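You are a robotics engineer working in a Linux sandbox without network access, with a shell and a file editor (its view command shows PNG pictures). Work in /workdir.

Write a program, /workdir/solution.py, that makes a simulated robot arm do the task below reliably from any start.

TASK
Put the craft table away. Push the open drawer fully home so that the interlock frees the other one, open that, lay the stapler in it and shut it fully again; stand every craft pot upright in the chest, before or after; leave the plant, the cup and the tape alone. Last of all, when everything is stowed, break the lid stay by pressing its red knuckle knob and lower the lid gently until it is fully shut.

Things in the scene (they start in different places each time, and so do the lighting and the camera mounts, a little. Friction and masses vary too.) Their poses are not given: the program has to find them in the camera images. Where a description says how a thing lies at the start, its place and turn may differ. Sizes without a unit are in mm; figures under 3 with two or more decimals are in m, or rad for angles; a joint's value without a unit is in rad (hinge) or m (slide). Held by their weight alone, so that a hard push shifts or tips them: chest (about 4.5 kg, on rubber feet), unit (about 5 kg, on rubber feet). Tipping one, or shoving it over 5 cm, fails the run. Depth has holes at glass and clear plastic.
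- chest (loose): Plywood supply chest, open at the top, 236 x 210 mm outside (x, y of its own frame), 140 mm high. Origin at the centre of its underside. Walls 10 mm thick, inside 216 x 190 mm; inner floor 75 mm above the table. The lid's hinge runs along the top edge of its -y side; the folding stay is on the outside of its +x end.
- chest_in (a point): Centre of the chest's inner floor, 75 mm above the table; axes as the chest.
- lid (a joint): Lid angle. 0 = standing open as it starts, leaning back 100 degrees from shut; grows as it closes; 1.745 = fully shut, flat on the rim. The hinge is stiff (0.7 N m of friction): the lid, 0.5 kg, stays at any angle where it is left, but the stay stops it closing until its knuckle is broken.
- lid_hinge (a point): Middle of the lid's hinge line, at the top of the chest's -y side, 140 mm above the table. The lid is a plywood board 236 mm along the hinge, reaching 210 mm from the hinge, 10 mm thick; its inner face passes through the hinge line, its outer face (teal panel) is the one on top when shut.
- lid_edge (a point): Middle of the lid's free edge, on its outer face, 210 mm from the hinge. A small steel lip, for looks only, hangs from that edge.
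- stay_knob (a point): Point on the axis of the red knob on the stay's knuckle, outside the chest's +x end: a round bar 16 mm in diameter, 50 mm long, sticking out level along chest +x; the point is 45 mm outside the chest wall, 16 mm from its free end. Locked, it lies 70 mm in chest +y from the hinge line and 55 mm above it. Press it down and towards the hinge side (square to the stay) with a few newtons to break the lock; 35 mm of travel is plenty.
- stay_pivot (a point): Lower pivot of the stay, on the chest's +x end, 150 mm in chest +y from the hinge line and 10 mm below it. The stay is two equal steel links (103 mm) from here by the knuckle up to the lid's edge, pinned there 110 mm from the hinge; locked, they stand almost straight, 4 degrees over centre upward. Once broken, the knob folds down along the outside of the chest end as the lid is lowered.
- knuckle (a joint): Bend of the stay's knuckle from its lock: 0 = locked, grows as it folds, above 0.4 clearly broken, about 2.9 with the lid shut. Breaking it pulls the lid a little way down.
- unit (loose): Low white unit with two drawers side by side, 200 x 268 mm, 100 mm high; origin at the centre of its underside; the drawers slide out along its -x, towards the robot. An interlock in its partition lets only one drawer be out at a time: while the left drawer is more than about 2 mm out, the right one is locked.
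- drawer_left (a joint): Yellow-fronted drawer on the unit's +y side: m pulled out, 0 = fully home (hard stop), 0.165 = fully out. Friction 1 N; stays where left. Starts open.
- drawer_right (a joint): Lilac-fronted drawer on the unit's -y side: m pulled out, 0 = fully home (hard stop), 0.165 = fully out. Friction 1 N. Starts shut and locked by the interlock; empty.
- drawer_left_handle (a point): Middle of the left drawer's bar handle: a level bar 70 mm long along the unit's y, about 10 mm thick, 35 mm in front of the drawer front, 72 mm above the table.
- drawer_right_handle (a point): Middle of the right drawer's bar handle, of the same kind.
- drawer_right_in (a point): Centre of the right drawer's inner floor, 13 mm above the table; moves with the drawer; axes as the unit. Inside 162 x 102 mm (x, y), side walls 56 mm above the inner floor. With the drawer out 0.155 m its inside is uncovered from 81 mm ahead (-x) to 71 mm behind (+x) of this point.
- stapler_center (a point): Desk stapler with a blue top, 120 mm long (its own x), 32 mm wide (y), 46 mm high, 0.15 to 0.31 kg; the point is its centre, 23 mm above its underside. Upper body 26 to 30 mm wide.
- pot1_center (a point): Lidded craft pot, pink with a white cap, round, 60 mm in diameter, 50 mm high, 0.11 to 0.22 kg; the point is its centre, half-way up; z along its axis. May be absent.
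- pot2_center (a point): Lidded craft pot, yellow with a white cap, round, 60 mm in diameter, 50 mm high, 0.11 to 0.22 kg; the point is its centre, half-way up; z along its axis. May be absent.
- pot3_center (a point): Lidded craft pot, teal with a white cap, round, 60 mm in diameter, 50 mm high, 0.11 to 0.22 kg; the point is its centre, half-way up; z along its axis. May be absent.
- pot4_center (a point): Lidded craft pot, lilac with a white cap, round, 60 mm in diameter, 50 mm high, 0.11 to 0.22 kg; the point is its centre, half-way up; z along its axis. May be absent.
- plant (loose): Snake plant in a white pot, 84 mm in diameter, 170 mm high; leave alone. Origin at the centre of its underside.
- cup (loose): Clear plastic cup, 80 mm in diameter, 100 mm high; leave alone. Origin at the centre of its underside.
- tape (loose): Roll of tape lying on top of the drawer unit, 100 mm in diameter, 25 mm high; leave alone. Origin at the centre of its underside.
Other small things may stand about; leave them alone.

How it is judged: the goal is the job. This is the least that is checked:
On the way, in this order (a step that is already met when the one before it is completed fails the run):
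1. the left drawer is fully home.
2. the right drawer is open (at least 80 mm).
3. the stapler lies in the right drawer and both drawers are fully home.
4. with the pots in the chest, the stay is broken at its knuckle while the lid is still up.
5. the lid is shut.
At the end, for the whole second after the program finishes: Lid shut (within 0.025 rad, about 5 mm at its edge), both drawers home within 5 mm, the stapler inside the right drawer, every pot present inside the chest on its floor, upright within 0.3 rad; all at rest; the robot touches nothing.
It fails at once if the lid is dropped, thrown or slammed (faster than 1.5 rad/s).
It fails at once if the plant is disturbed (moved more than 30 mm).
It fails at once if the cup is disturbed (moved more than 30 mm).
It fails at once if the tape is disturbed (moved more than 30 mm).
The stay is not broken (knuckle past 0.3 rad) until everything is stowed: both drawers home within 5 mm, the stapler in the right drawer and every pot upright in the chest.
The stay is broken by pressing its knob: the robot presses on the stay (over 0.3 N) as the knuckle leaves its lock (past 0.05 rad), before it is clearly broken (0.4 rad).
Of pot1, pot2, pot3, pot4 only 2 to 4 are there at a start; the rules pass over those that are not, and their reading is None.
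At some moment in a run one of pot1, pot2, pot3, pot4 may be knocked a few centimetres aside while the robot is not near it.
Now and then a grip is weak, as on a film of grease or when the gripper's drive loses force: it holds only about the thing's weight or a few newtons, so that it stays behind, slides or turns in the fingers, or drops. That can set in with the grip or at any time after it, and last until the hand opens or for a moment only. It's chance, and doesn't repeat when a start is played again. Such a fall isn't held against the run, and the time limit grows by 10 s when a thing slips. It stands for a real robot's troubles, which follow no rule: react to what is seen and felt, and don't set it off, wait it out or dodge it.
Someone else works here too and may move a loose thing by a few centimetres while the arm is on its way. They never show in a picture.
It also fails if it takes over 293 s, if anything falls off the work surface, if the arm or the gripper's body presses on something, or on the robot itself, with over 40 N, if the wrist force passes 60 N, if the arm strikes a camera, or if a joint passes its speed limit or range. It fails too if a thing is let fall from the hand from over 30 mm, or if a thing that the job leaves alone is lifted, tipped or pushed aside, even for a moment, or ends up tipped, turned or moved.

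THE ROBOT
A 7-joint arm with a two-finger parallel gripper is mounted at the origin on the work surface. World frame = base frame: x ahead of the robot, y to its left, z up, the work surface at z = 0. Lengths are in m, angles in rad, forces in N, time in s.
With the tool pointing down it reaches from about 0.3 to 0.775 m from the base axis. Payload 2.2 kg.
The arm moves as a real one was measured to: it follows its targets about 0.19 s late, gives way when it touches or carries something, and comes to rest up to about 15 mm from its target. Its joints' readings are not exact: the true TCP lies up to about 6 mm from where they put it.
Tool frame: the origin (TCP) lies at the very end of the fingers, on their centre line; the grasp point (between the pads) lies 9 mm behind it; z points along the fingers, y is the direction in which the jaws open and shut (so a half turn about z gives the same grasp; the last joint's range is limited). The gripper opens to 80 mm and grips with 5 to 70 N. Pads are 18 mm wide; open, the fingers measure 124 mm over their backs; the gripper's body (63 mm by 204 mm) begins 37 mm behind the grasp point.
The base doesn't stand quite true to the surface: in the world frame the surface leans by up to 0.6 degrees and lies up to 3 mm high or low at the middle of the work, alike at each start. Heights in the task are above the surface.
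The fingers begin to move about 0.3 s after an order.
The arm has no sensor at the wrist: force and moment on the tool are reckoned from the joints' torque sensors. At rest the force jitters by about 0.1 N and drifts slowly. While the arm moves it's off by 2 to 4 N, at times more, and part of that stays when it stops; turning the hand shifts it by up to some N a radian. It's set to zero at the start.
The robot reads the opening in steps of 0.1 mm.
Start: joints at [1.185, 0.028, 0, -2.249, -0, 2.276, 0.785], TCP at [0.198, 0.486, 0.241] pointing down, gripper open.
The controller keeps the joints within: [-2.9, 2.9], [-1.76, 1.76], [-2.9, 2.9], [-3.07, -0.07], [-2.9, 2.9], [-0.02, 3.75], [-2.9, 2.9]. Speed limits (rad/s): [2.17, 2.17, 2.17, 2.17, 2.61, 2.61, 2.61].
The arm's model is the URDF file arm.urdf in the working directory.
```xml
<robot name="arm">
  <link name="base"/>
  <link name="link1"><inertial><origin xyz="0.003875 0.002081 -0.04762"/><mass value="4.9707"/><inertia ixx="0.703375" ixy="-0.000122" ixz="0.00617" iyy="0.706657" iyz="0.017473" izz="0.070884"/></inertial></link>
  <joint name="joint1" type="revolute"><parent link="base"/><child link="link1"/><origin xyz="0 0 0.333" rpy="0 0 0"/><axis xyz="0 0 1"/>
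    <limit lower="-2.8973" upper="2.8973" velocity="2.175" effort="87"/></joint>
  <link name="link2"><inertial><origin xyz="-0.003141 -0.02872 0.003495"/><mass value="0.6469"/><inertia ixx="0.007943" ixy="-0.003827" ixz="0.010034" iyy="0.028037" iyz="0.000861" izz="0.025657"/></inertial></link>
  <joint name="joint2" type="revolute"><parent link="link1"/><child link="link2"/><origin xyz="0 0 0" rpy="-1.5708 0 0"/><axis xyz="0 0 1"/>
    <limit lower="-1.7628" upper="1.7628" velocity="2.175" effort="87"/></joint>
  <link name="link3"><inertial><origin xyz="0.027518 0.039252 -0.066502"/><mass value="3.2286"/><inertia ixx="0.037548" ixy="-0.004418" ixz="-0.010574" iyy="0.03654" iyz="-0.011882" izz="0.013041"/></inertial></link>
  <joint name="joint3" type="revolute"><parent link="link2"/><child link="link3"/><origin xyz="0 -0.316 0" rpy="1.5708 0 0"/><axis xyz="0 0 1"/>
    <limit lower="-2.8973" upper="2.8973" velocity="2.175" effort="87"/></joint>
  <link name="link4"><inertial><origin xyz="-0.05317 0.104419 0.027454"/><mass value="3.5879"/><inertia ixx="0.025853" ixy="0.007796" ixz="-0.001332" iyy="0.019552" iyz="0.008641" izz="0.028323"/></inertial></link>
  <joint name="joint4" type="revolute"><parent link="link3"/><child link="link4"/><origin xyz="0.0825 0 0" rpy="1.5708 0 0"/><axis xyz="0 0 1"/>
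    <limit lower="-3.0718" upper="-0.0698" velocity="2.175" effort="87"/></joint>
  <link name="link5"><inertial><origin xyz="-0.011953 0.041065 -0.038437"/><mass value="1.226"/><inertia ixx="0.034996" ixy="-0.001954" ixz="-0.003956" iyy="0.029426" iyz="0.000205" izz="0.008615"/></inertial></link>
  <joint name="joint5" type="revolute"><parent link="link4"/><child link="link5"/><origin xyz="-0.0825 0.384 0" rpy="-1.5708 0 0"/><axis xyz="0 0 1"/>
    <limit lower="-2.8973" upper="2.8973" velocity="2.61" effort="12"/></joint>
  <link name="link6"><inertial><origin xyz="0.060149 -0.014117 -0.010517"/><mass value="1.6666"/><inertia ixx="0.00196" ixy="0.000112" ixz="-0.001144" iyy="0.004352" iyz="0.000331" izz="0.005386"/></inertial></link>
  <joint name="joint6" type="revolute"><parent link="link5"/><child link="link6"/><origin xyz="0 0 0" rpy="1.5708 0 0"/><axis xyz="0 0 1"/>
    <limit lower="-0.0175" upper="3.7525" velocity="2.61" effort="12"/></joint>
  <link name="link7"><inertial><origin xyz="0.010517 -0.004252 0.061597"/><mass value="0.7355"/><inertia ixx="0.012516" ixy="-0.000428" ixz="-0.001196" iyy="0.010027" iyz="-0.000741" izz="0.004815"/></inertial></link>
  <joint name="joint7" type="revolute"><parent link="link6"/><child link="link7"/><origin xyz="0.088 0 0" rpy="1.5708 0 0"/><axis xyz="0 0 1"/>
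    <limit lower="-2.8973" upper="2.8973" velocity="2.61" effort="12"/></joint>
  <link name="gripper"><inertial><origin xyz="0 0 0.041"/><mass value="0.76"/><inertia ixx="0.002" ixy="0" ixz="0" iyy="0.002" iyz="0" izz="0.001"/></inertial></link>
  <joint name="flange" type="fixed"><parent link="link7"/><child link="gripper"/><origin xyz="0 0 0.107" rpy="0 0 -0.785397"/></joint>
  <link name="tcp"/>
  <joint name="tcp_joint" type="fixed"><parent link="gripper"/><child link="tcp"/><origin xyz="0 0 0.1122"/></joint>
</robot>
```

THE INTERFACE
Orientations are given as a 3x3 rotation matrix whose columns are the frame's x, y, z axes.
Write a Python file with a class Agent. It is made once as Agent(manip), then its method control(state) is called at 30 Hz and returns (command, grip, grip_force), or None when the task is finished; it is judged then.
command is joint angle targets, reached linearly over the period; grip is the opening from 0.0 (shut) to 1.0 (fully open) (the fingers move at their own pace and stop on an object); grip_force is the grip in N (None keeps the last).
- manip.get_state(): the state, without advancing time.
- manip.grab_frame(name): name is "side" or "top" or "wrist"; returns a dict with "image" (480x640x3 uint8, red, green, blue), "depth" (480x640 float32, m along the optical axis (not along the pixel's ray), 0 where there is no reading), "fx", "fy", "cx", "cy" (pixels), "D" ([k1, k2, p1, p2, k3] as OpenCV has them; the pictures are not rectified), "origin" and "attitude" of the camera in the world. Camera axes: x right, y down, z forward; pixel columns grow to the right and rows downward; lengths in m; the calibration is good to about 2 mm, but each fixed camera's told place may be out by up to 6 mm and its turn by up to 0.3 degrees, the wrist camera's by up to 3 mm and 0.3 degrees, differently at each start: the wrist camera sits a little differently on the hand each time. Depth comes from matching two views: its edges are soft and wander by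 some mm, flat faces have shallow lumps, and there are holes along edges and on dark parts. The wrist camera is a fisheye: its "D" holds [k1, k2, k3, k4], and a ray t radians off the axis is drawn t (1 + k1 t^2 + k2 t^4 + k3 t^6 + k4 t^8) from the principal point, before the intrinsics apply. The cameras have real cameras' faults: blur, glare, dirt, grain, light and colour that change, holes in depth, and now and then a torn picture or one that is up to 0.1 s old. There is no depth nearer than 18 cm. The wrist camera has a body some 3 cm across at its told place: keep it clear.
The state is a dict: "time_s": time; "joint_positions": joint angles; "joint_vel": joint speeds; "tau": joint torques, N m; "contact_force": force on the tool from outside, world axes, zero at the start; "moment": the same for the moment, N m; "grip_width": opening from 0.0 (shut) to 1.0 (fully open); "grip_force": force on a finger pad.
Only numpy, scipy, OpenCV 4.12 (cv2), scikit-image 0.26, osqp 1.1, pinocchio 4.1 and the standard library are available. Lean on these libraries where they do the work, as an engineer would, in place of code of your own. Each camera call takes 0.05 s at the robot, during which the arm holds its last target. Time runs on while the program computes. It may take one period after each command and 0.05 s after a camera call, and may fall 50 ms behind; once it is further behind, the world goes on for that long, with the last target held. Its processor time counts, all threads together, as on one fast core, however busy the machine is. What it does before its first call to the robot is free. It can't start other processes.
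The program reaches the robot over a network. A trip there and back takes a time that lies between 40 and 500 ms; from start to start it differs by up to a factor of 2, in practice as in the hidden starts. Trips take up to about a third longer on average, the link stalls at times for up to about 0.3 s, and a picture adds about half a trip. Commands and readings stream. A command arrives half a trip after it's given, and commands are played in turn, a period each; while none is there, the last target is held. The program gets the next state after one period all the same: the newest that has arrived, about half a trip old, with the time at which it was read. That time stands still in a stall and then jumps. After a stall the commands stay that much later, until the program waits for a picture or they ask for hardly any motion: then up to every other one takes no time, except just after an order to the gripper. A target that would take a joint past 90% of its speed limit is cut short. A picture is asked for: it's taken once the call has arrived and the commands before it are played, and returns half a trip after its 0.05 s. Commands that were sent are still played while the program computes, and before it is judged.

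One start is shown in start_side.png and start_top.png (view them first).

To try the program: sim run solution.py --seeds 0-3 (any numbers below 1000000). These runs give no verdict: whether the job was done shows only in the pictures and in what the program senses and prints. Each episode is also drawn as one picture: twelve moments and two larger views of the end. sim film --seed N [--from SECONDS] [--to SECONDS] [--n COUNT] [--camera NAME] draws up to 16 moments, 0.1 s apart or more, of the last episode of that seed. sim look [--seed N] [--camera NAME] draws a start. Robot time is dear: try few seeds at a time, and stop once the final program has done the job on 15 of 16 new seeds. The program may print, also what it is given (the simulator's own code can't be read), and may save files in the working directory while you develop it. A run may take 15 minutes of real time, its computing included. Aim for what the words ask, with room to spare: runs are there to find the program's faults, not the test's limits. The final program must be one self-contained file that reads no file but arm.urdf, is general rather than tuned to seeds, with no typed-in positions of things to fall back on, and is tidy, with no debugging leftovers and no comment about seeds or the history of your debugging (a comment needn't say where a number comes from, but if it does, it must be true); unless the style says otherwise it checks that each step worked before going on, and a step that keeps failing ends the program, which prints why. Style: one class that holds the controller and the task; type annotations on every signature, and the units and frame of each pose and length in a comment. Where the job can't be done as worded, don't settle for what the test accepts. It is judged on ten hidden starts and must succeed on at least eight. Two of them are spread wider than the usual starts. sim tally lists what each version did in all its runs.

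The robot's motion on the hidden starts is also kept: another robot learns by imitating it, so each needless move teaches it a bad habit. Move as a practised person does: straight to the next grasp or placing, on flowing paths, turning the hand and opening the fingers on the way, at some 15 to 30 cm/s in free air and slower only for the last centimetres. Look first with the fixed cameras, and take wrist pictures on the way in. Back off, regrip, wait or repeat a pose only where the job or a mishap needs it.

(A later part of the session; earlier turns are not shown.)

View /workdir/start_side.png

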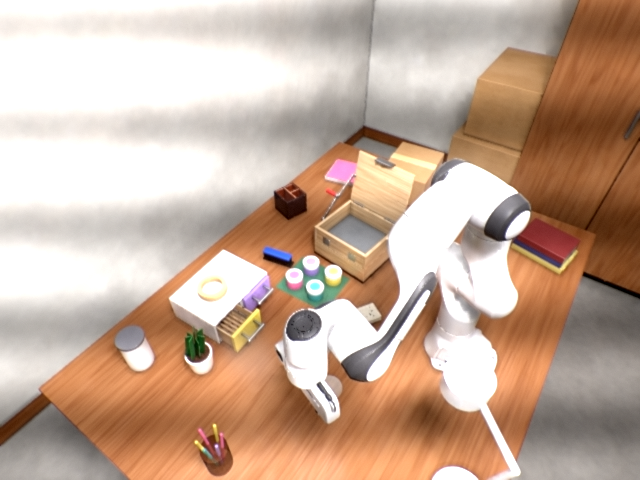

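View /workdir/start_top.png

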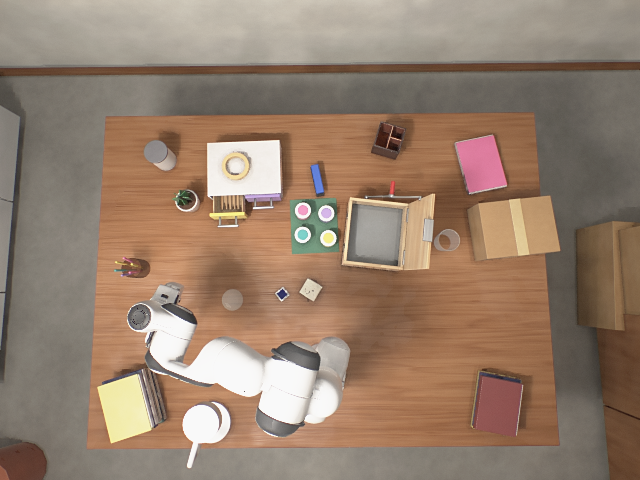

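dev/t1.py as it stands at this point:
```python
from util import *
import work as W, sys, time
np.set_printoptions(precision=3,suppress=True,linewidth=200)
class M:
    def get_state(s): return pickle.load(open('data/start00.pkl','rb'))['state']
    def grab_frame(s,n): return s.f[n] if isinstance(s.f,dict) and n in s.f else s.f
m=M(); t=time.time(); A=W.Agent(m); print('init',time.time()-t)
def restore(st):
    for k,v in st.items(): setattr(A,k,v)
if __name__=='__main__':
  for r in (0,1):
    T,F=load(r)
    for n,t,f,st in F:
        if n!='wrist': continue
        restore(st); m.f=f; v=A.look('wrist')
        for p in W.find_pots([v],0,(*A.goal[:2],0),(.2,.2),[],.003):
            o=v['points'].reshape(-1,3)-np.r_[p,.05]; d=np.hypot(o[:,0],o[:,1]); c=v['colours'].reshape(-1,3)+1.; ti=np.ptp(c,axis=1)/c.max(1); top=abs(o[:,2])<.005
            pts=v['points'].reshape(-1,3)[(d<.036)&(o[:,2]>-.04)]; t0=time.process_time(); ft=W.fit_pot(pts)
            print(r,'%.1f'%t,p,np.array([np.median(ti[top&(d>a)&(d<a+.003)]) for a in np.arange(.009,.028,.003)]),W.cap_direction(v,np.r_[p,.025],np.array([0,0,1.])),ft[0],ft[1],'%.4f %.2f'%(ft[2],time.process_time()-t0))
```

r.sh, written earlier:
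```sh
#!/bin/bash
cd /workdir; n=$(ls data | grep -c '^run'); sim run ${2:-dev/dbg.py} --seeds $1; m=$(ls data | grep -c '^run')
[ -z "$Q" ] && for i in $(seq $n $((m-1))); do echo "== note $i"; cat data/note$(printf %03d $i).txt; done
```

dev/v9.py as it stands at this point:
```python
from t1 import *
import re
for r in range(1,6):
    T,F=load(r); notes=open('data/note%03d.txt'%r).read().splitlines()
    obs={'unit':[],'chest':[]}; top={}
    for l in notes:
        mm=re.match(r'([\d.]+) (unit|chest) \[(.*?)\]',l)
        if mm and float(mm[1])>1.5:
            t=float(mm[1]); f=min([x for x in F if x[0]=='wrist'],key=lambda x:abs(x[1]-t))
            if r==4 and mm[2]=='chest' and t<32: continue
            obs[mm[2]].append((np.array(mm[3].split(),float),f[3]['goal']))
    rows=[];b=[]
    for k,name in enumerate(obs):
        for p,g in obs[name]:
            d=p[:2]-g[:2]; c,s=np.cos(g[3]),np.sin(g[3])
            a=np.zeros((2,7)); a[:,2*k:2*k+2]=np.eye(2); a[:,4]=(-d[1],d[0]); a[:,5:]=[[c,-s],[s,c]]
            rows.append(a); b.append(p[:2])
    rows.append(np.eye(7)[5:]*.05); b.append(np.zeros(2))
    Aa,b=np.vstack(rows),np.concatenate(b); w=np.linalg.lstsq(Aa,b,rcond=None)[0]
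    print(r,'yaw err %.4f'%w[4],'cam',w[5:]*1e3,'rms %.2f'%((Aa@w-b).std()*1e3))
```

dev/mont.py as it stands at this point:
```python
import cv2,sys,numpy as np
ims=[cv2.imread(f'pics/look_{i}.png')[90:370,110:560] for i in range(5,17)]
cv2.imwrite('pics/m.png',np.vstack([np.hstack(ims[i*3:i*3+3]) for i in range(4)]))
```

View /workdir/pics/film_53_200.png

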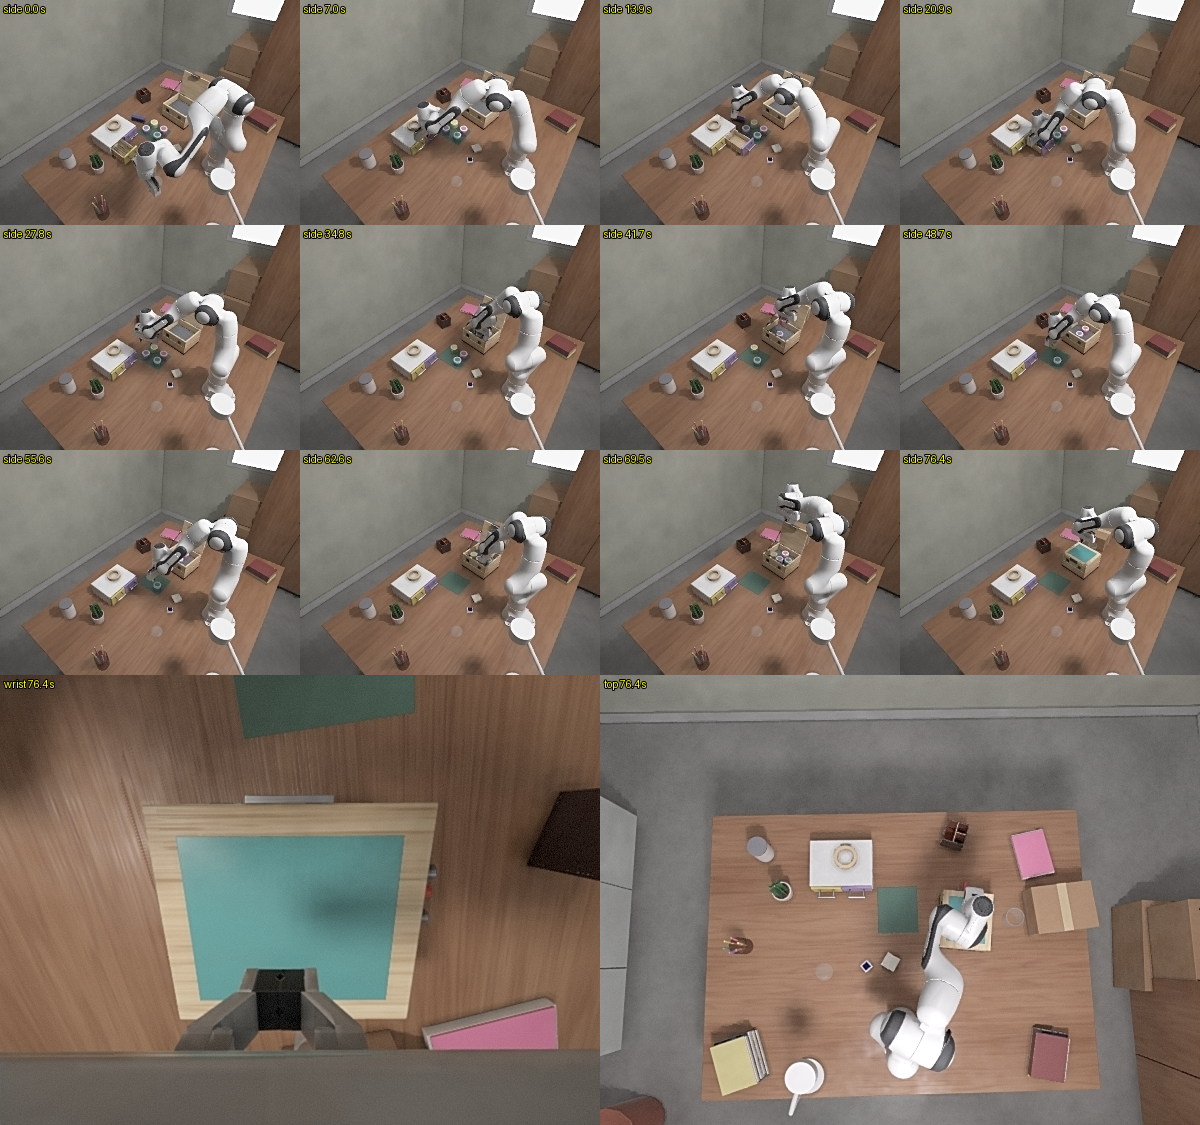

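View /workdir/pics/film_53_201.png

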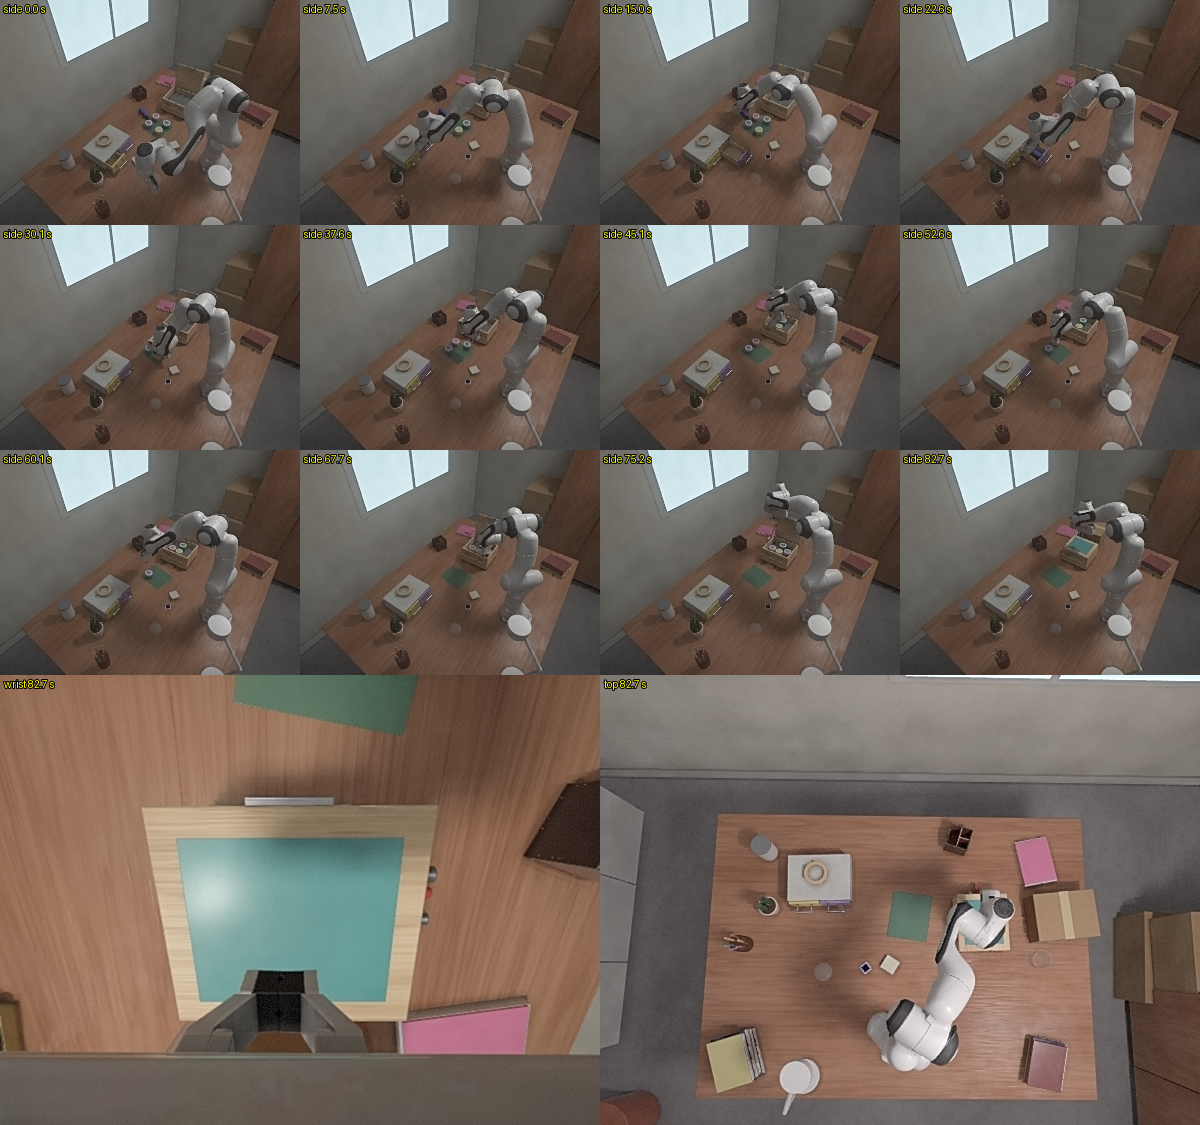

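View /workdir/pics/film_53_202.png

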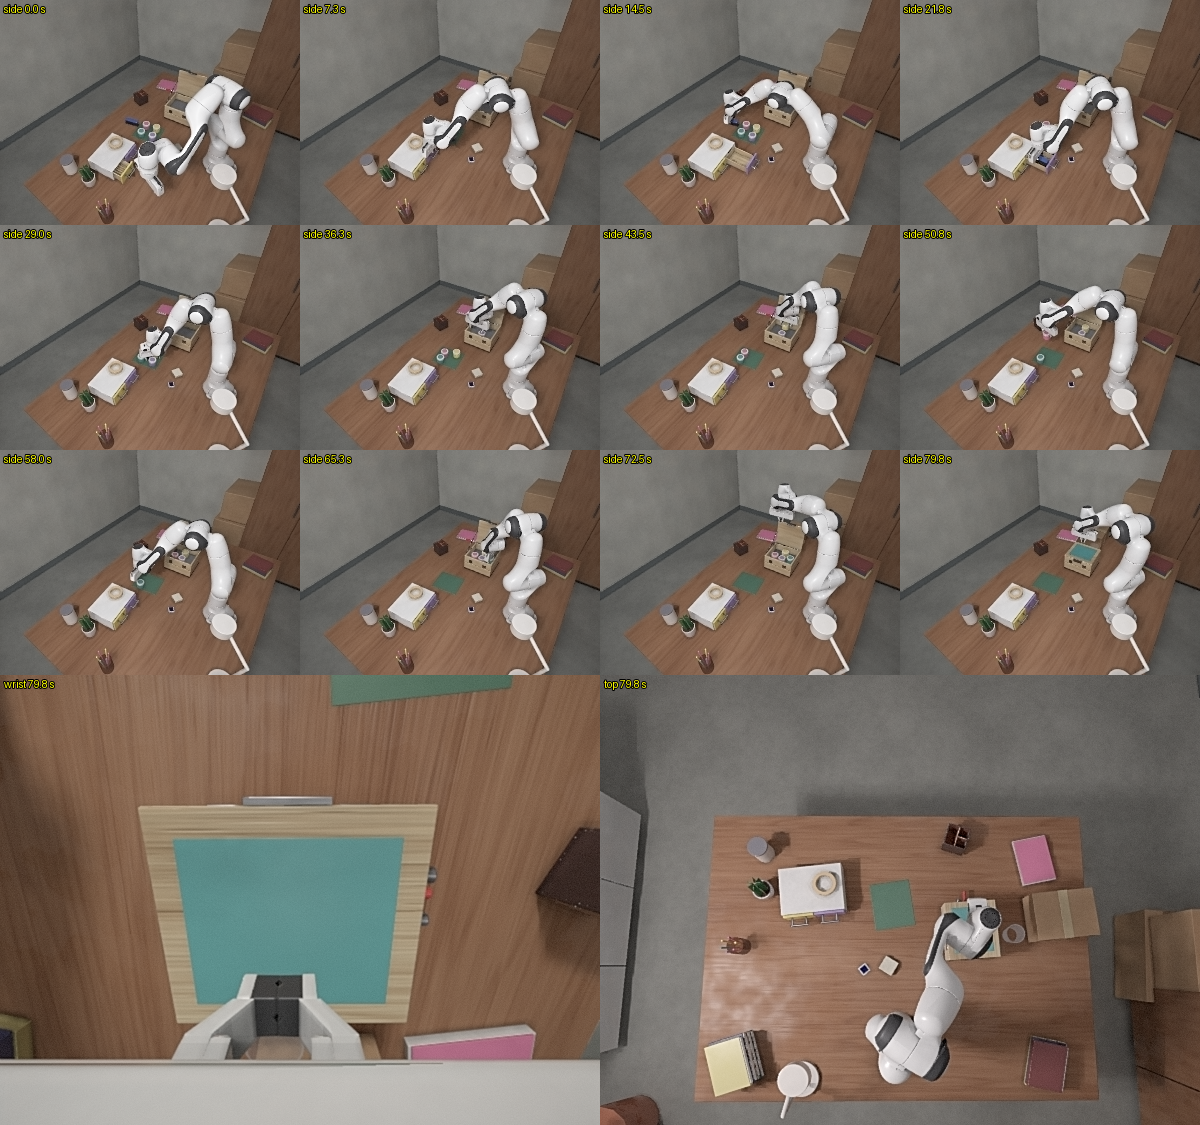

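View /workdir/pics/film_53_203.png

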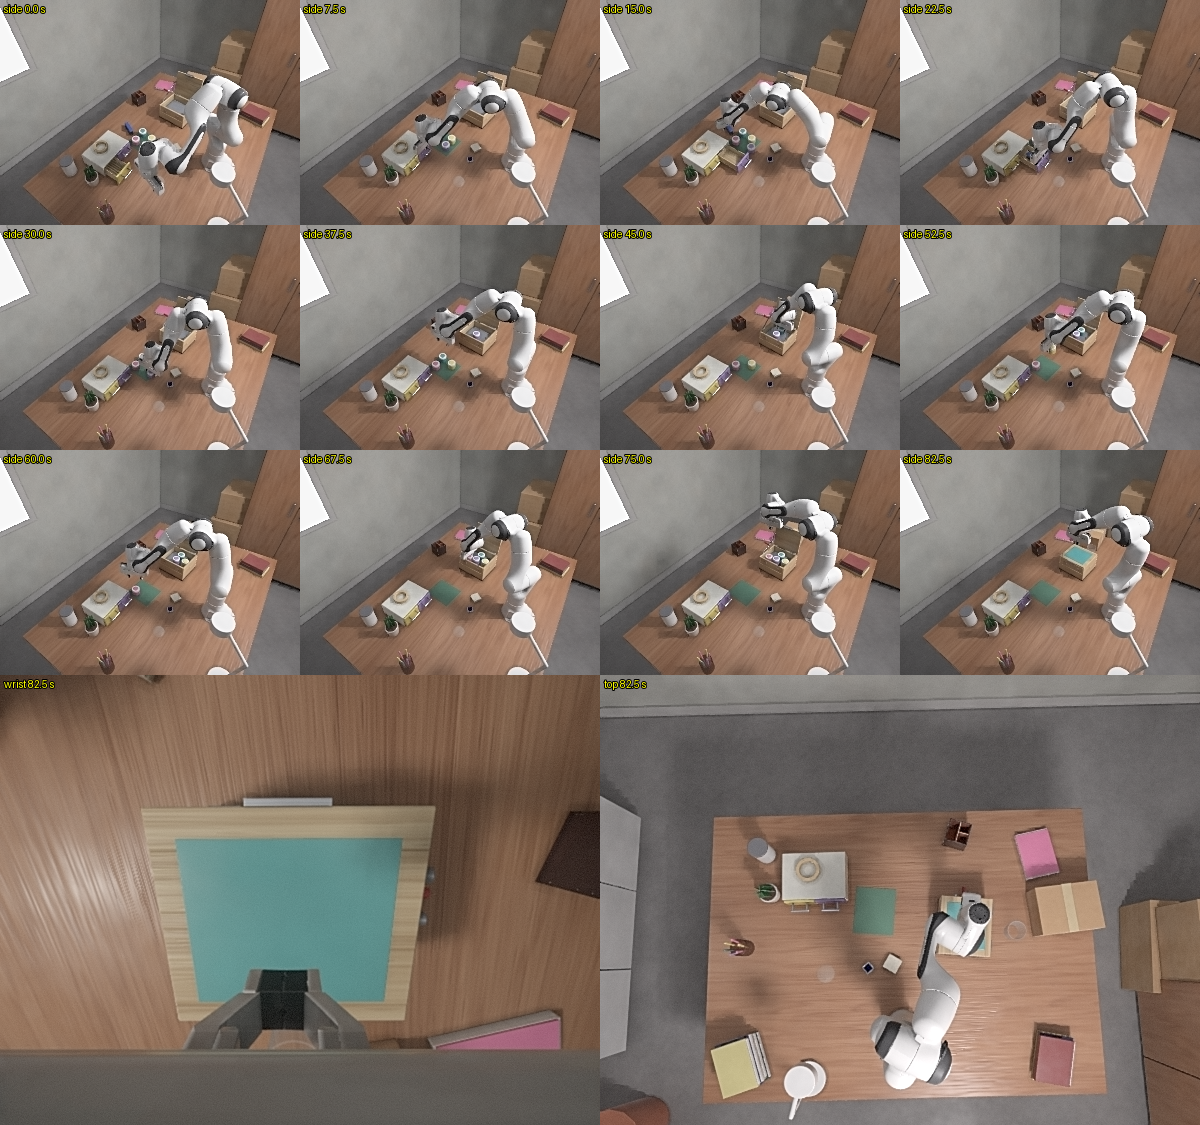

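```bash
cd /workdir && sim run solution.py --seeds 204-207
```

```text
seed 204: ran (74.14 s, 0.76 s of it while the program computed)
  peaks (forces smoothed over 0.04 s; joint_speed as a share of its limit): {'wrist_N': 14.4, 'joint_speed': 0.68}; upsets: ['pot1 knocked at 21.8 s']
  printed:
    The table is put away.
seed 205: ran (58.23 s, 0.74 s of it while the program computed)
  peaks (forces smoothed over 0.04 s; joint_speed as a share of its limit): {'wrist_N': 10.14, 'joint_speed': 0.62}; upsets: ['pot3 knocked at 12.1 s', 'chest was moved 21 mm at 32.4 s']
  printed:
    35.3 s, filling the chest: a pot is still on the table
    The table is put away.
seed 206: ran (77.49 s, 0.76 s of it while the program computed)
  peaks (forces smoothed over 0.04 s; joint_speed as a share of its limit): {'wrist_N': 11.92, 'joint_speed': 0.64}; upsets: ['chest was moved 22 mm at 32.9 s', 'pot3 knocked at 55.1 s']
  printed:
    The table is put away.
seed 207: ran (60.44 s, 1.19 s of it while the program computed)
  peaks (forces smoothed over 0.04 s; joint_speed as a share of its limit): {'wrist_N': 11.0, 'joint_speed': 0.44}; upsets: ['pot3 knocked at 41.5 s']
  printed:
    25.9 s, shutting the right drawer: it is not fully home
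    37.0 s, shutting the right drawer: it is not fully home
    47.9 s, shutting the right drawer: it is not fully home
    59.0 s, shutting the right drawer: it is not fully home
    Giving up: shutting the right drawer went wrong 4 times
seed 204 drawn, picture: /workdir/pics/film_57_204.png
seed 205 drawn, picture: /workdir/pics/film_57_205.png
seed 206 drawn, picture: /workdir/pics/film_57_206.png
seed 207 drawn, picture: /workdir/pics/film_57_207.png
4 run
```

```bash
cd /workdir && dev/r.sh 205,207 2>&1 | head -170
```

View /workdir/pics/film_57_207.png

```text
seed 205: ran (57.84 s, 0.33 s of it while the program computed)
  peaks (forces smoothed over 0.04 s; joint_speed as a share of its limit): {'wrist_N': 10.15, 'joint_speed': 0.62}; upsets: ['pot3 knocked at 12.1 s', 'chest was moved 21 mm at 31.9 s']
  printed:
    log 28
    34.9 s, filling the chest: a pot is still on the table
    The table is put away.
seed 207: ran (60.08 s, 0.71 s of it while the program computed)
  peaks (forces smoothed over 0.04 s; joint_speed as a share of its limit): {'wrist_N': 10.5, 'joint_speed': 0.44}; upsets: ['pot3 knocked at 41.5 s']
  printed:
    log 29
    25.5 s, shutting the right drawer: it is not fully home
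    36.5 s, shutting the right drawer: it is not fully home
    47.4 s, shutting the right drawer: it is not fully home
    58.6 s, shutting the right drawer: it is not fully home
    Giving up: shutting the right drawer went wrong 4 times
seed 205 drawn, picture: /workdir/pics/film_59_205.png
seed 207 drawn, picture: /workdir/pics/film_59_207.png
2 run
== note 28
0.0 STEP finding the things
0.0 unit [ 0.6481  0.2871 -0.0761] 0.8012
0.0 chest [ 0.4974 -0.2609 -0.0928] 0.4736
0.0 stapler [ 0.6952 -0.039   0.3176] 0.8583
0.0 survey [ 0.648   0.2867 -0.0873] [ 0.4982 -0.2621 -0.0989] [ 0.6968 -0.0383  0.3143] 0.0946 [0.4629 0.0009] [ 0.5623 -0.0802]
0.5 STEP shutting the left drawer
2.2 handle [ 0.4222  0.3657 -0.0867] 0.7893
2.2 unit [ 0.6538  0.2829 -0.0879] 0.4644
2.2 pots [0.4629 0.0009] [ 0.5623 -0.0802]
5.5 push 0.0158 8.1756 [-0.0031 -0.0031  0.0007 -0.0002 -0.0232 -0.0144]
5.5 STEP opening the right drawer
7.7 hook [-0.0016 -0.0015  0.0073 -0.0002 -0.0023 -0.0015]
9.9 push 0.0139 8.7006 [ 0.001   0.0014 -0.0017 -0.0065  0.0081  0.0082]
9.9 STEP stowing the stapler
12.4 pots [0.4629 0.0009] [ 0.5623 -0.0802]
12.4 stapler [ 0.7033 -0.0435  0.3089] 0.8444
12.4 grasp [ 0.7033 -0.0435  0.023   0.3089  0.      0.    ]
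15.3 held 0.0296 21.9751 [-0.0002  0.0001  0.001  -0.0008  0.001   0.0005]
17.9 unit [ 0.6561  0.279  -0.0895] 0.2877
20.0 down [ 0.466   0.2303  0.036  -0.0895  0.      0.    ] [-0.0031 -0.0025  0.0071 -0.0067 -0.0081 -0.0051]
20.5 STEP shutting the right drawer
24.4 push 0.0147 5.5929 [-0.0019 -0.0017  0.0007  0.0004 -0.0114 -0.0081]
24.4 STEP filling the chest
24.4 STEP stowing a pot
26.5 pots [ 0.462  -0.0011]
26.5 grasp [ 0.462  -0.0011  0.029   1.4718  0.      0.    ]
29.1 held 0.0591 22.0000 [ 0.0007  0.0001 -0.0002 -0.002   0.0004 -0.0006]
31.2 chest [ 0.4965 -0.2702 -0.1195] 0.3634
31.2 stowed 
33.0 down [ 0.4934 -0.2295  0.104   1.4512  0.      0.    ] [-0.0011  0.0011  0.0085  0.0001  0.002   0.0032]
34.9 chest [ 0.4946 -0.2924 -0.125 ] 0.5050
34.9 stowed [-0.01    0.0606]
34.9 STEP filling the chest
34.9 STEP stowing a pot
36.5 pots [ 0.5919 -0.1197]
36.5 grasp [ 0.5919 -0.1197  0.029   1.4457  0.      0.    ]
38.5 glance [ 0.4964 -0.2851 -0.1235] 0.5135
38.5 stowed [-0.013   0.0635]
39.2 held 0.0588 22.0009 [ 0.0003 -0.0002  0.0005 -0.0019 -0.0003 -0.0012]
41.2 chest [ 0.494  -0.2926 -0.1313] 0.3749
41.2 stowed [-0.0113  0.0608]
43.1 down [ 0.4877 -0.3402  0.104   1.4394  0.      0.    ] [-0.0011  0.0018  0.0078 -0.0007  0.0054  0.0029]
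44.9 chest [ 0.4946 -0.2924 -0.1287] 0.4756
44.9 stowed [-0.0028 -0.0468] [-0.0101  0.0597]
44.9 STEP breaking the stay
47.9 pressed [-0.0006  0.0032  0.0133 -0.0066  0.0013 -0.0058]
49.1 chest [ 0.4968 -0.2919 -0.1267] 0.4981
49.1 stowed [-0.003  -0.0468] [-0.0103  0.0596]
49.1 knob 183 0.1769
49.1 STEP lowering the lid
54.9 shut [ 0.0013 -0.0004  0.0001 -0.0001 -0.0002 -0.0046] [-2.4983  1.0042  8.0764]
56.1 lid 3142 0.1500
== note 29
0.0 STEP finding the things
0.0 unit [ 0.6278  0.371  -0.0293] 0.7518
0.0 chest [ 0.4507 -0.3309  0.0293] 0.4151
0.0 stapler [0.6498 0.0902 0.6853] 0.8864
0.0 survey [ 0.6236  0.3703 -0.0503] [ 0.4504 -0.3306  0.0411] [0.65   0.09   0.6912] 0.1186 [0.3998 0.1146] [0.5229 0.0324] [0.4285 0.0239]
0.4 STEP shutting the left drawer
1.9 handle [ 0.3781  0.444  -0.0436] 0.8001
1.9 unit [ 0.6384  0.3672 -0.06  ] 0.1963
1.9 pots [0.3998 0.1146] [0.5229 0.0324] [0.4285 0.0239]
5.0 push 0.0184 9.6522 [-0.0055 -0.002   0.0008  0.0022 -0.0187 -0.0137]
5.0 STEP opening the right drawer
6.4 handle [ 0.4914  0.3078 -0.044 ] 0.6279
6.4 unit [ 0.6403  0.3649 -0.0437] 0.5413
8.7 hook [-0.0016 -0.0016  0.0066 -0.0029 -0.0031 -0.0011]
10.9 push 0.0079 6.0890 [-0.0051  0.001  -0.0019 -0.0038  0.0021  0.0034]
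10.9 STEP stowing the stapler
13.2 pots [0.3998 0.1146] [0.5229 0.0324] [0.4285 0.0239]
13.2 stapler [0.667  0.091  0.7262] 0.8567
13.2 grasp [0.667  0.091  0.023  0.7262 0.     0.    ]
16.0 held 0.0296 21.9739 [ 0.     -0.0001  0.0009 -0.002   0.0019  0.0006]
18.5 unit [ 0.6396  0.3663 -0.0453] 0.2798
21.1 down [ 0.4519  0.3092  0.036  -0.0453  0.      0.    ] [ 0.0011 -0.0034  0.0101 -0.0046 -0.0019 -0.0032]
21.6 STEP shutting the right drawer
25.5 push 0.0175 6.8023 [-0.0046 -0.002   0.0005  0.0017 -0.0222 -0.0156]
25.5 STEP shutting the right drawer
26.7 handle [ 0.4912  0.3077 -0.0441] 0.6407
26.7 unit [ 0.6402  0.3651 -0.0424] 0.5592
28.9 hook [-0.0015 -0.0016  0.0071 -0.0032 -0.0029 -0.001 ]
31.1 push 0.0079 5.2352 [-0.0051  0.0011 -0.002  -0.0038  0.0027  0.0041]
31.1 STEP stowing the stapler
32.5 pots [0.4162 0.1175] [0.5229 0.0324] [0.4285 0.0239]
32.5 stapler [0.4522 0.311  0.0717] 0.3231
32.5 stray 0.4461 0.3072 (0.03156168386340141, 0.12836024165153503) 87.1974
36.5 push 0.0182 9.4452 [-0.0053 -0.0023  0.0006  0.0016 -0.0227 -0.0161]
36.5 STEP shutting the right drawer
37.8 handle [ 0.4912  0.3078 -0.0454] 0.6357
37.8 unit [ 0.6395  0.3642 -0.0522] 0.5500
39.9 hook [-0.0015 -0.0017  0.0074 -0.0013 -0.003  -0.001 ]
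42.1 push 0.0091 6.4768 [-0.0039  0.0004 -0.0022 -0.0038  0.0032  0.0042]
42.1 STEP stowing the stapler
43.5 pots [0.5229 0.0324] [0.4285 0.0239]
43.5 stapler [0.4478 0.3711 3.1042] 0.3670
43.5 stray 0.4451 0.3077 (0.031756944954395294, 0.12931150197982788) 86.6172
47.4 push 0.0171 9.7912 [-0.0042 -0.0014  0.0007  0.0023 -0.0218 -0.0154]
47.4 STEP shutting the right drawer
48.7 handle [ 0.4912  0.3075 -0.0386] 0.6426
48.7 unit [ 0.6402  0.3653 -0.0404] 0.5611
50.8 hook [-0.0016 -0.0016  0.0072 -0.0037 -0.0029 -0.0011]
53.1 push 0.0078 4.2236 [-0.0052  0.0011 -0.0017 -0.0038  0.002   0.0035]
53.1 STEP stowing the stapler
54.6 pots [0.5229 0.0324] [0.4285 0.0239]
54.6 stapler [0.4527 0.3719 3.1014] 0.3676
54.6 stray 0.4477 0.3071 (0.031703948974609375, 0.1232471764087677) 86.5562
58.6 push 0.0184 11.0590 [-0.0055 -0.0025  0.0005  0.0012 -0.0235 -0.0167]
```

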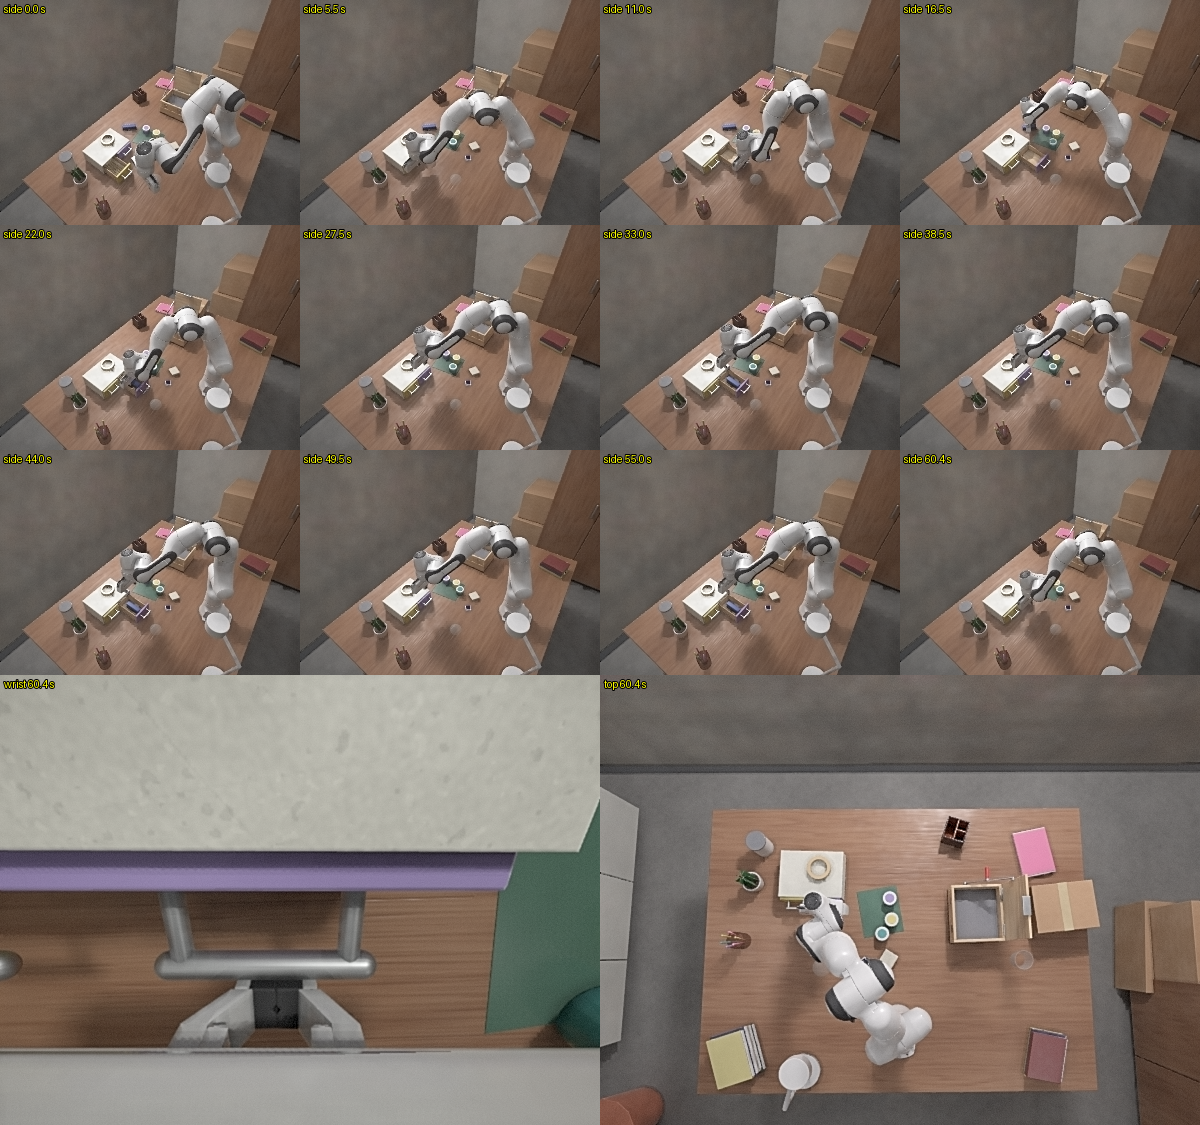

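```bash
cd /workdir && for f in data/note0*.txt; do awk -v f=$f '/ survey /{s=$0} / handle /{if(!h){h=$0}} /^[1-9].* unit /{if(!u){u=$NF}} / push /{if(!p)p=$0} END{if(h)print f,"unit",u,"|",h,"|",substr(p,1,40)}' $f; done; grep -hE " (unit|chest) " data/note02[2-9].txt | awk '{print $2,$NF}' | sort | awk '{printf "%s ", $0}' ; cat > dev/t14.py <<'EOF'
import sys; sys.path.insert(0,'dev')
from t1 import *
import cv2
rows=[]
for r in (29,2):
    T,F=load(r); n,t,f,st=[x for x in F if x[0]=='wrist'][0]
    restore(st); m.f=f; A.lenses={}; v=A.look('wrist')
    h=cv2.applyColorMap(np.nan_to_num(np.clip((v['heights']+.02)/.16*255,1,255)).astype(np.uint8),cv2.COLORMAP_JET); h[np.isnan(v['heights'])]=0
    rows.append(np.hstack([v['colours'][...,::-1],h]))
cv2.imwrite('pics/m.png',np.vstack(rows))
EOF
python3 dev/t14.py
```

View /workdir/pics/m.png

```text
data/note002.txt unit 0.2467 | 2.4 handle [ 0.3666  0.4024 -0.0877] 0.7959 | 5.7 push 0.0136 7.0541 [-0.0008 -0.0013 
data/note003.txt unit 0.2995 | 2.8 handle [ 0.3789  0.3453 -0.0849] 0.7897 | 5.7 push 0.0131 6.8961 [-0.0002 -0.0017 
data/note004.txt unit 0.5276 | 2.7 handle [ 0.4541  0.391  -0.1245] 0.7903 | 5.6 push 0.0108 9.2983 [ 0.0018 -0.0035 
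data/note005.txt unit 0.5261 | 2.9 handle [ 0.3939  0.3143 -0.1183] 0.7975 | 5.9 push 0.0146 7.3051 [-0.0018 -0.0021 
data/note006.txt unit 0.5423 | 2.4 handle [0.4059 0.4245 0.0916] 0.7870 | 5.3 push 0.0148 9.0262 [-0.0013 -0.0042 
data/note007.txt unit 0.5294 | 2.8 handle [ 0.4171  0.2893 -0.0245] 0.7800 | 5.9 push 0.0145 7.7129 [-0.0016 -0.0022 
data/note008.txt unit 0.5222 | 2.2 handle [0.4182 0.401  0.1225] 0.7947 | 5.2 push 0.0144 9.3898 [-0.0008 -0.0042 
data/note009.txt unit 0.5400 | 2.6 handle [ 0.4713  0.4389 -0.0264] 0.8010 | 5.5 push 0.0155 9.8256 [-0.0026 -0.0041 
data/note018.txt unit 0.5242 | 2.1 handle [0.4182 0.401  0.1215] 0.7963 | 5.0 push 0.0163 10.1487 [-0.003  -0.0032
data/note019.txt unit 0.5463 | 2.4 handle [ 0.4715  0.4386 -0.0293] 0.7884 | 5.3 push 0.0161 10.0616 [-0.0032 -0.0037
data/note020.txt unit 0.5299 | 2.7 handle [ 0.4171  0.289  -0.0177] 0.7841 | 5.8 push 0.0138 5.8764 [-0.0009 -0.0026 
data/note021.txt unit 0.5493 | 2.3 handle [0.4059 0.4242 0.091 ] 0.7833 | 5.2 push 0.0146 7.9764 [-0.0012 -0.0041 
data/note022.txt unit 0.5408 | 2.6 handle [0.4649 0.3636 0.071 ] 0.7659 | 5.5 push 0.0140 8.3797 [-0.0008 -0.0031 
data/note023.txt unit 0.4899 | 2.2 handle [ 0.407   0.4386 -0.0156] 0.7748 | 5.2 push 0.0121 7.7261 [ 0.0009 -0.0046 
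data/note024.txt unit 0.5675 | 2.4 handle [0.4112 0.3593 0.0328] 0.7771 | 5.4 push 0.0151 8.6158 [-0.0019 -0.0046 
data/note028.txt unit 0.4644 | 2.2 handle [ 0.4222  0.3657 -0.0867] 0.7893 | 5.5 push 0.0158 8.1756 [-0.0031 -0.0031 
data/note029.txt unit 0.1963 | 1.9 handle [ 0.3781  0.444  -0.0436] 0.8001 | 5.0 push 0.0184 9.6522 [-0.0055 -0.002  
chest 0.2341 chest 0.2795 chest 0.3065 chest 0.3393 chest 0.3413 chest 0.3550 chest 0.3556 chest 0.3592 chest 0.3594 chest 0.3634 chest 0.3662 chest 0.3692 chest 0.3749 chest 0.3852 chest 0.3911 chest 0.4123 chest 0.4151 chest 0.4182 chest 0.4203 chest 0.4247 chest 0.4313 chest 0.4529 chest 0.4569 chest 0.4736 chest 0.4756 chest 0.4766 chest 0.4820 chest 0.4832 chest 0.4981 chest 0.5012 chest 0.5016 chest 0.5050 chest 0.5059 chest 0.5071 chest 0.5146 chest 0.5160 chest 0.5163 unit 0.1963 unit 0.2561 unit 0.2782 unit 0.2798 unit 0.2877 unit 0.2956 unit 0.4644 unit 0.4899 unit 0.5073 unit 0.5408 unit 0.5413 unit 0.5500 unit 0.5592 unit 0.5611 unit 0.5675 unit 0.7518 unit 0.7562 unit 0.7568 unit 0.7676 unit 0.7766 unit 0.8012 unit 0.8443 unit 0.8473 init 5.090262174606323
```

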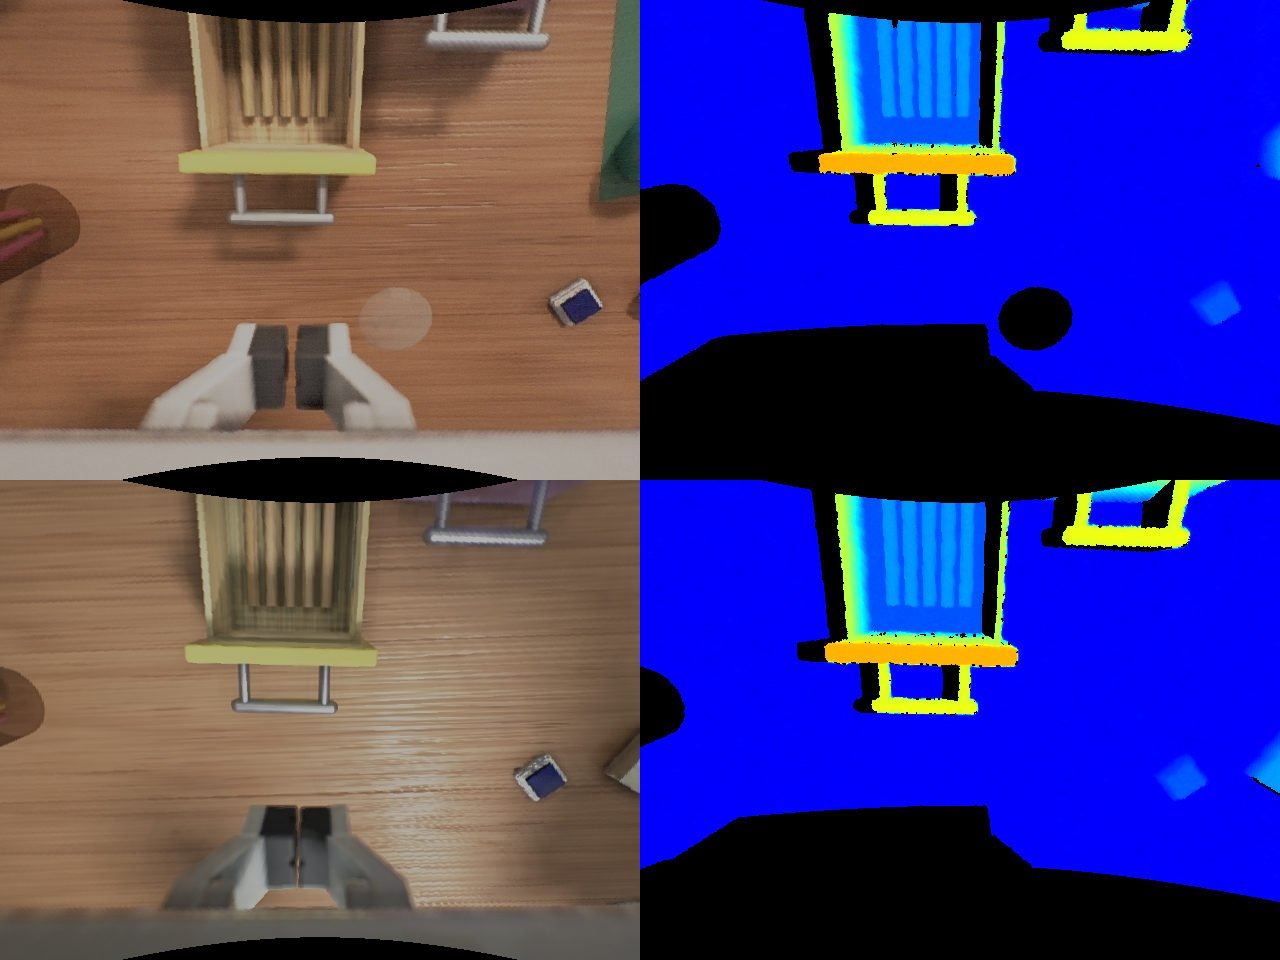

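```bash
cd /workdir && cat > dev/t15.py <<'EOF'
import sys; sys.path.insert(0,'dev')
from t1 import *
T,F=load(29); n,t,f,st=[x for x in F if x[0]=='wrist'][1]
restore(st); m.f=f; A.lenses={}; v=A.look('wrist'); P=v['projection']; g=A.goal
def row(pose,p):
    t=W.attitude(pose).T@(np.array(p)-pose[:3]); u=P@np.r_[g[:3]+W.attitude(g)@t,1]; return u[1]/u[2]
for name,fn in (('now',lambda o:(0.01,.215,0)),('pitch',lambda o:(0.01,.215,3.5*max(0,o-.06))),('pitch2',lambda o:(0.01,.215+.3*max(0,o-.06),3*max(0,o-.06))),('high',lambda o:(0.01+.3*max(0,o-.06),.215+.8*max(0,o-.06),0)),('lin',lambda o:(0.01,.2+.25*o,2.0*o))):
    print(name)
    for o in (.03,.06,.09,.12,.145,.165):
        dx,z,p=fn(o); pose=np.array([W.HANDLE_X-o+dx,W.LEFT-.02,z,0,p,0])
        print('  out %.3f z %.3f pitch %.2f  bar row %.0f (if 40 further out %.0f) unit edge row %.0f (if 40 further out: same, 20mm in %.0f)'%(o,z,p,row(pose,(W.HANDLE_X-o,W.LEFT,.076)),row(pose,(W.HANDLE_X-o-.04,W.LEFT,.076)),row(pose,(-.1,0,.1)),row(pose,(-.08,0,.1))))
EOF
python3 dev/t15.py
```

```text
init 5.133727550506592
now
  out 0.030 z 0.215 pitch 0.00  bar row 243 (if 40 further out 290) unit edge row 138 (if 40 further out: same, 20mm in 103)
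  out 0.060 z 0.215 pitch 0.00  bar row 243 (if 40 further out 290) unit edge row 84 (if 40 further out: same, 20mm in 45)
  out 0.090 z 0.215 pitch 0.00  bar row 243 (if 40 further out 290) unit edge row 24 (if 40 further out: same, 20mm in -19)
  out 0.120 z 0.215 pitch 0.00  bar row 243 (if 40 further out 290) unit edge row -42 (if 40 further out: same, 20mm in -91)
  out 0.145 z 0.215 pitch 0.00  bar row 243 (if 40 further out 290) unit edge row -104 (if 40 further out: same, 20mm in -158)
  out 0.165 z 0.215 pitch 0.00  bar row 243 (if 40 further out 290) unit edge row -158 (if 40 further out: same, 20mm in -217)
pitch
  out 0.030 z 0.215 pitch 0.00  bar row 243 (if 40 further out 290) unit edge row 138 (if 40 further out: same, 20mm in 103)
  out 0.060 z 0.215 pitch 0.00  bar row 243 (if 40 further out 290) unit edge row 84 (if 40 further out: same, 20mm in 45)
  out 0.090 z 0.215 pitch 0.10  bar row 262 (if 40 further out 310) unit edge row 55 (if 40 further out: same, 20mm in 17)
  out 0.120 z 0.215 pitch 0.21  bar row 280 (if 40 further out 330) unit edge row 33 (if 40 further out: same, 20mm in -1)
  out 0.145 z 0.215 pitch 0.30  bar row 296 (if 40 further out 347) unit edge row 22 (if 40 further out: same, 20mm in -9)
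  out 0.165 z 0.215 pitch 0.37  bar row 309 (if 40 further out 361) unit edge row 17 (if 40 further out: same, 20mm in -10)
pitch2
  out 0.030 z 0.215 pitch 0.00  bar row 243 (if 40 further out 290) unit edge row 138 (if 40 further out: same, 20mm in 103)
  out 0.060 z 0.215 pitch 0.00  bar row 243 (if 40 further out 290) unit edge row 84 (if 40 further out: same, 20mm in 45)
  out 0.090 z 0.224 pitch 0.09  bar row 256 (if 40 further out 302) unit edge row 55 (if 40 further out: same, 20mm in 19)
  out 0.120 z 0.233 pitch 0.18  bar row 270 (if 40 further out 315) unit edge row 37 (if 40 further out: same, 20mm in 4)
  out 0.145 z 0.240 pitch 0.26  bar row 282 (if 40 further out 327) unit edge row 29 (if 40 further out: same, 20mm in -0)
  out 0.165 z 0.246 pitch 0.32  bar row 292 (if 40 further out 338) unit edge row 27 (if 40 further out: same, 20mm in 1)
high
  out 0.030 z 0.215 pitch 0.00  bar row 243 (if 40 further out 290) unit edge row 138 (if 40 further out: same, 20mm in 103)
  out 0.060 z 0.215 pitch 0.00  bar row 243 (if 40 further out 290) unit edge row 84 (if 40 further out: same, 20mm in 45)
  out 0.090 z 0.239 pitch 0.00  bar row 244 (if 40 further out 287) unit edge row 52 (if 40 further out: same, 20mm in 15)
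  out 0.120 z 0.263 pitch 0.00  bar row 244 (if 40 further out 284) unit edge row 24 (if 40 further out: same, 20mm in -11)
  out 0.145 z 0.283 pitch 0.00  bar row 245 (if 40 further out 281) unit edge row 4 (if 40 further out: same, 20mm in -30)
  out 0.165 z 0.299 pitch 0.00  bar row 245 (if 40 further out 280) unit edge row -11 (if 40 further out: same, 20mm in -44)
lin
  out 0.030 z 0.208 pitch 0.06  bar row 257 (if 40 further out 306) unit edge row 149 (if 40 further out: same, 20mm in 114)
  out 0.060 z 0.215 pitch 0.12  bar row 264 (if 40 further out 313) unit edge row 111 (if 40 further out: same, 20mm in 77)
  out 0.090 z 0.223 pitch 0.18  bar row 273 (if 40 further out 320) unit edge row 79 (if 40 further out: same, 20mm in 46)
  out 0.120 z 0.230 pitch 0.24  bar row 282 (if 40 further out 329) unit edge row 53 (if 40 further out: same, 20mm in 23)
  out 0.145 z 0.236 pitch 0.29  bar row 290 (if 40 further out 336) unit edge row 37 (if 40 further out: same, 20mm in 9)
  out 0.165 z 0.241 pitch 0.33  bar row 296 (if 40 further out 343) unit edge row 28 (if 40 further out: same, 20mm in 2)
```

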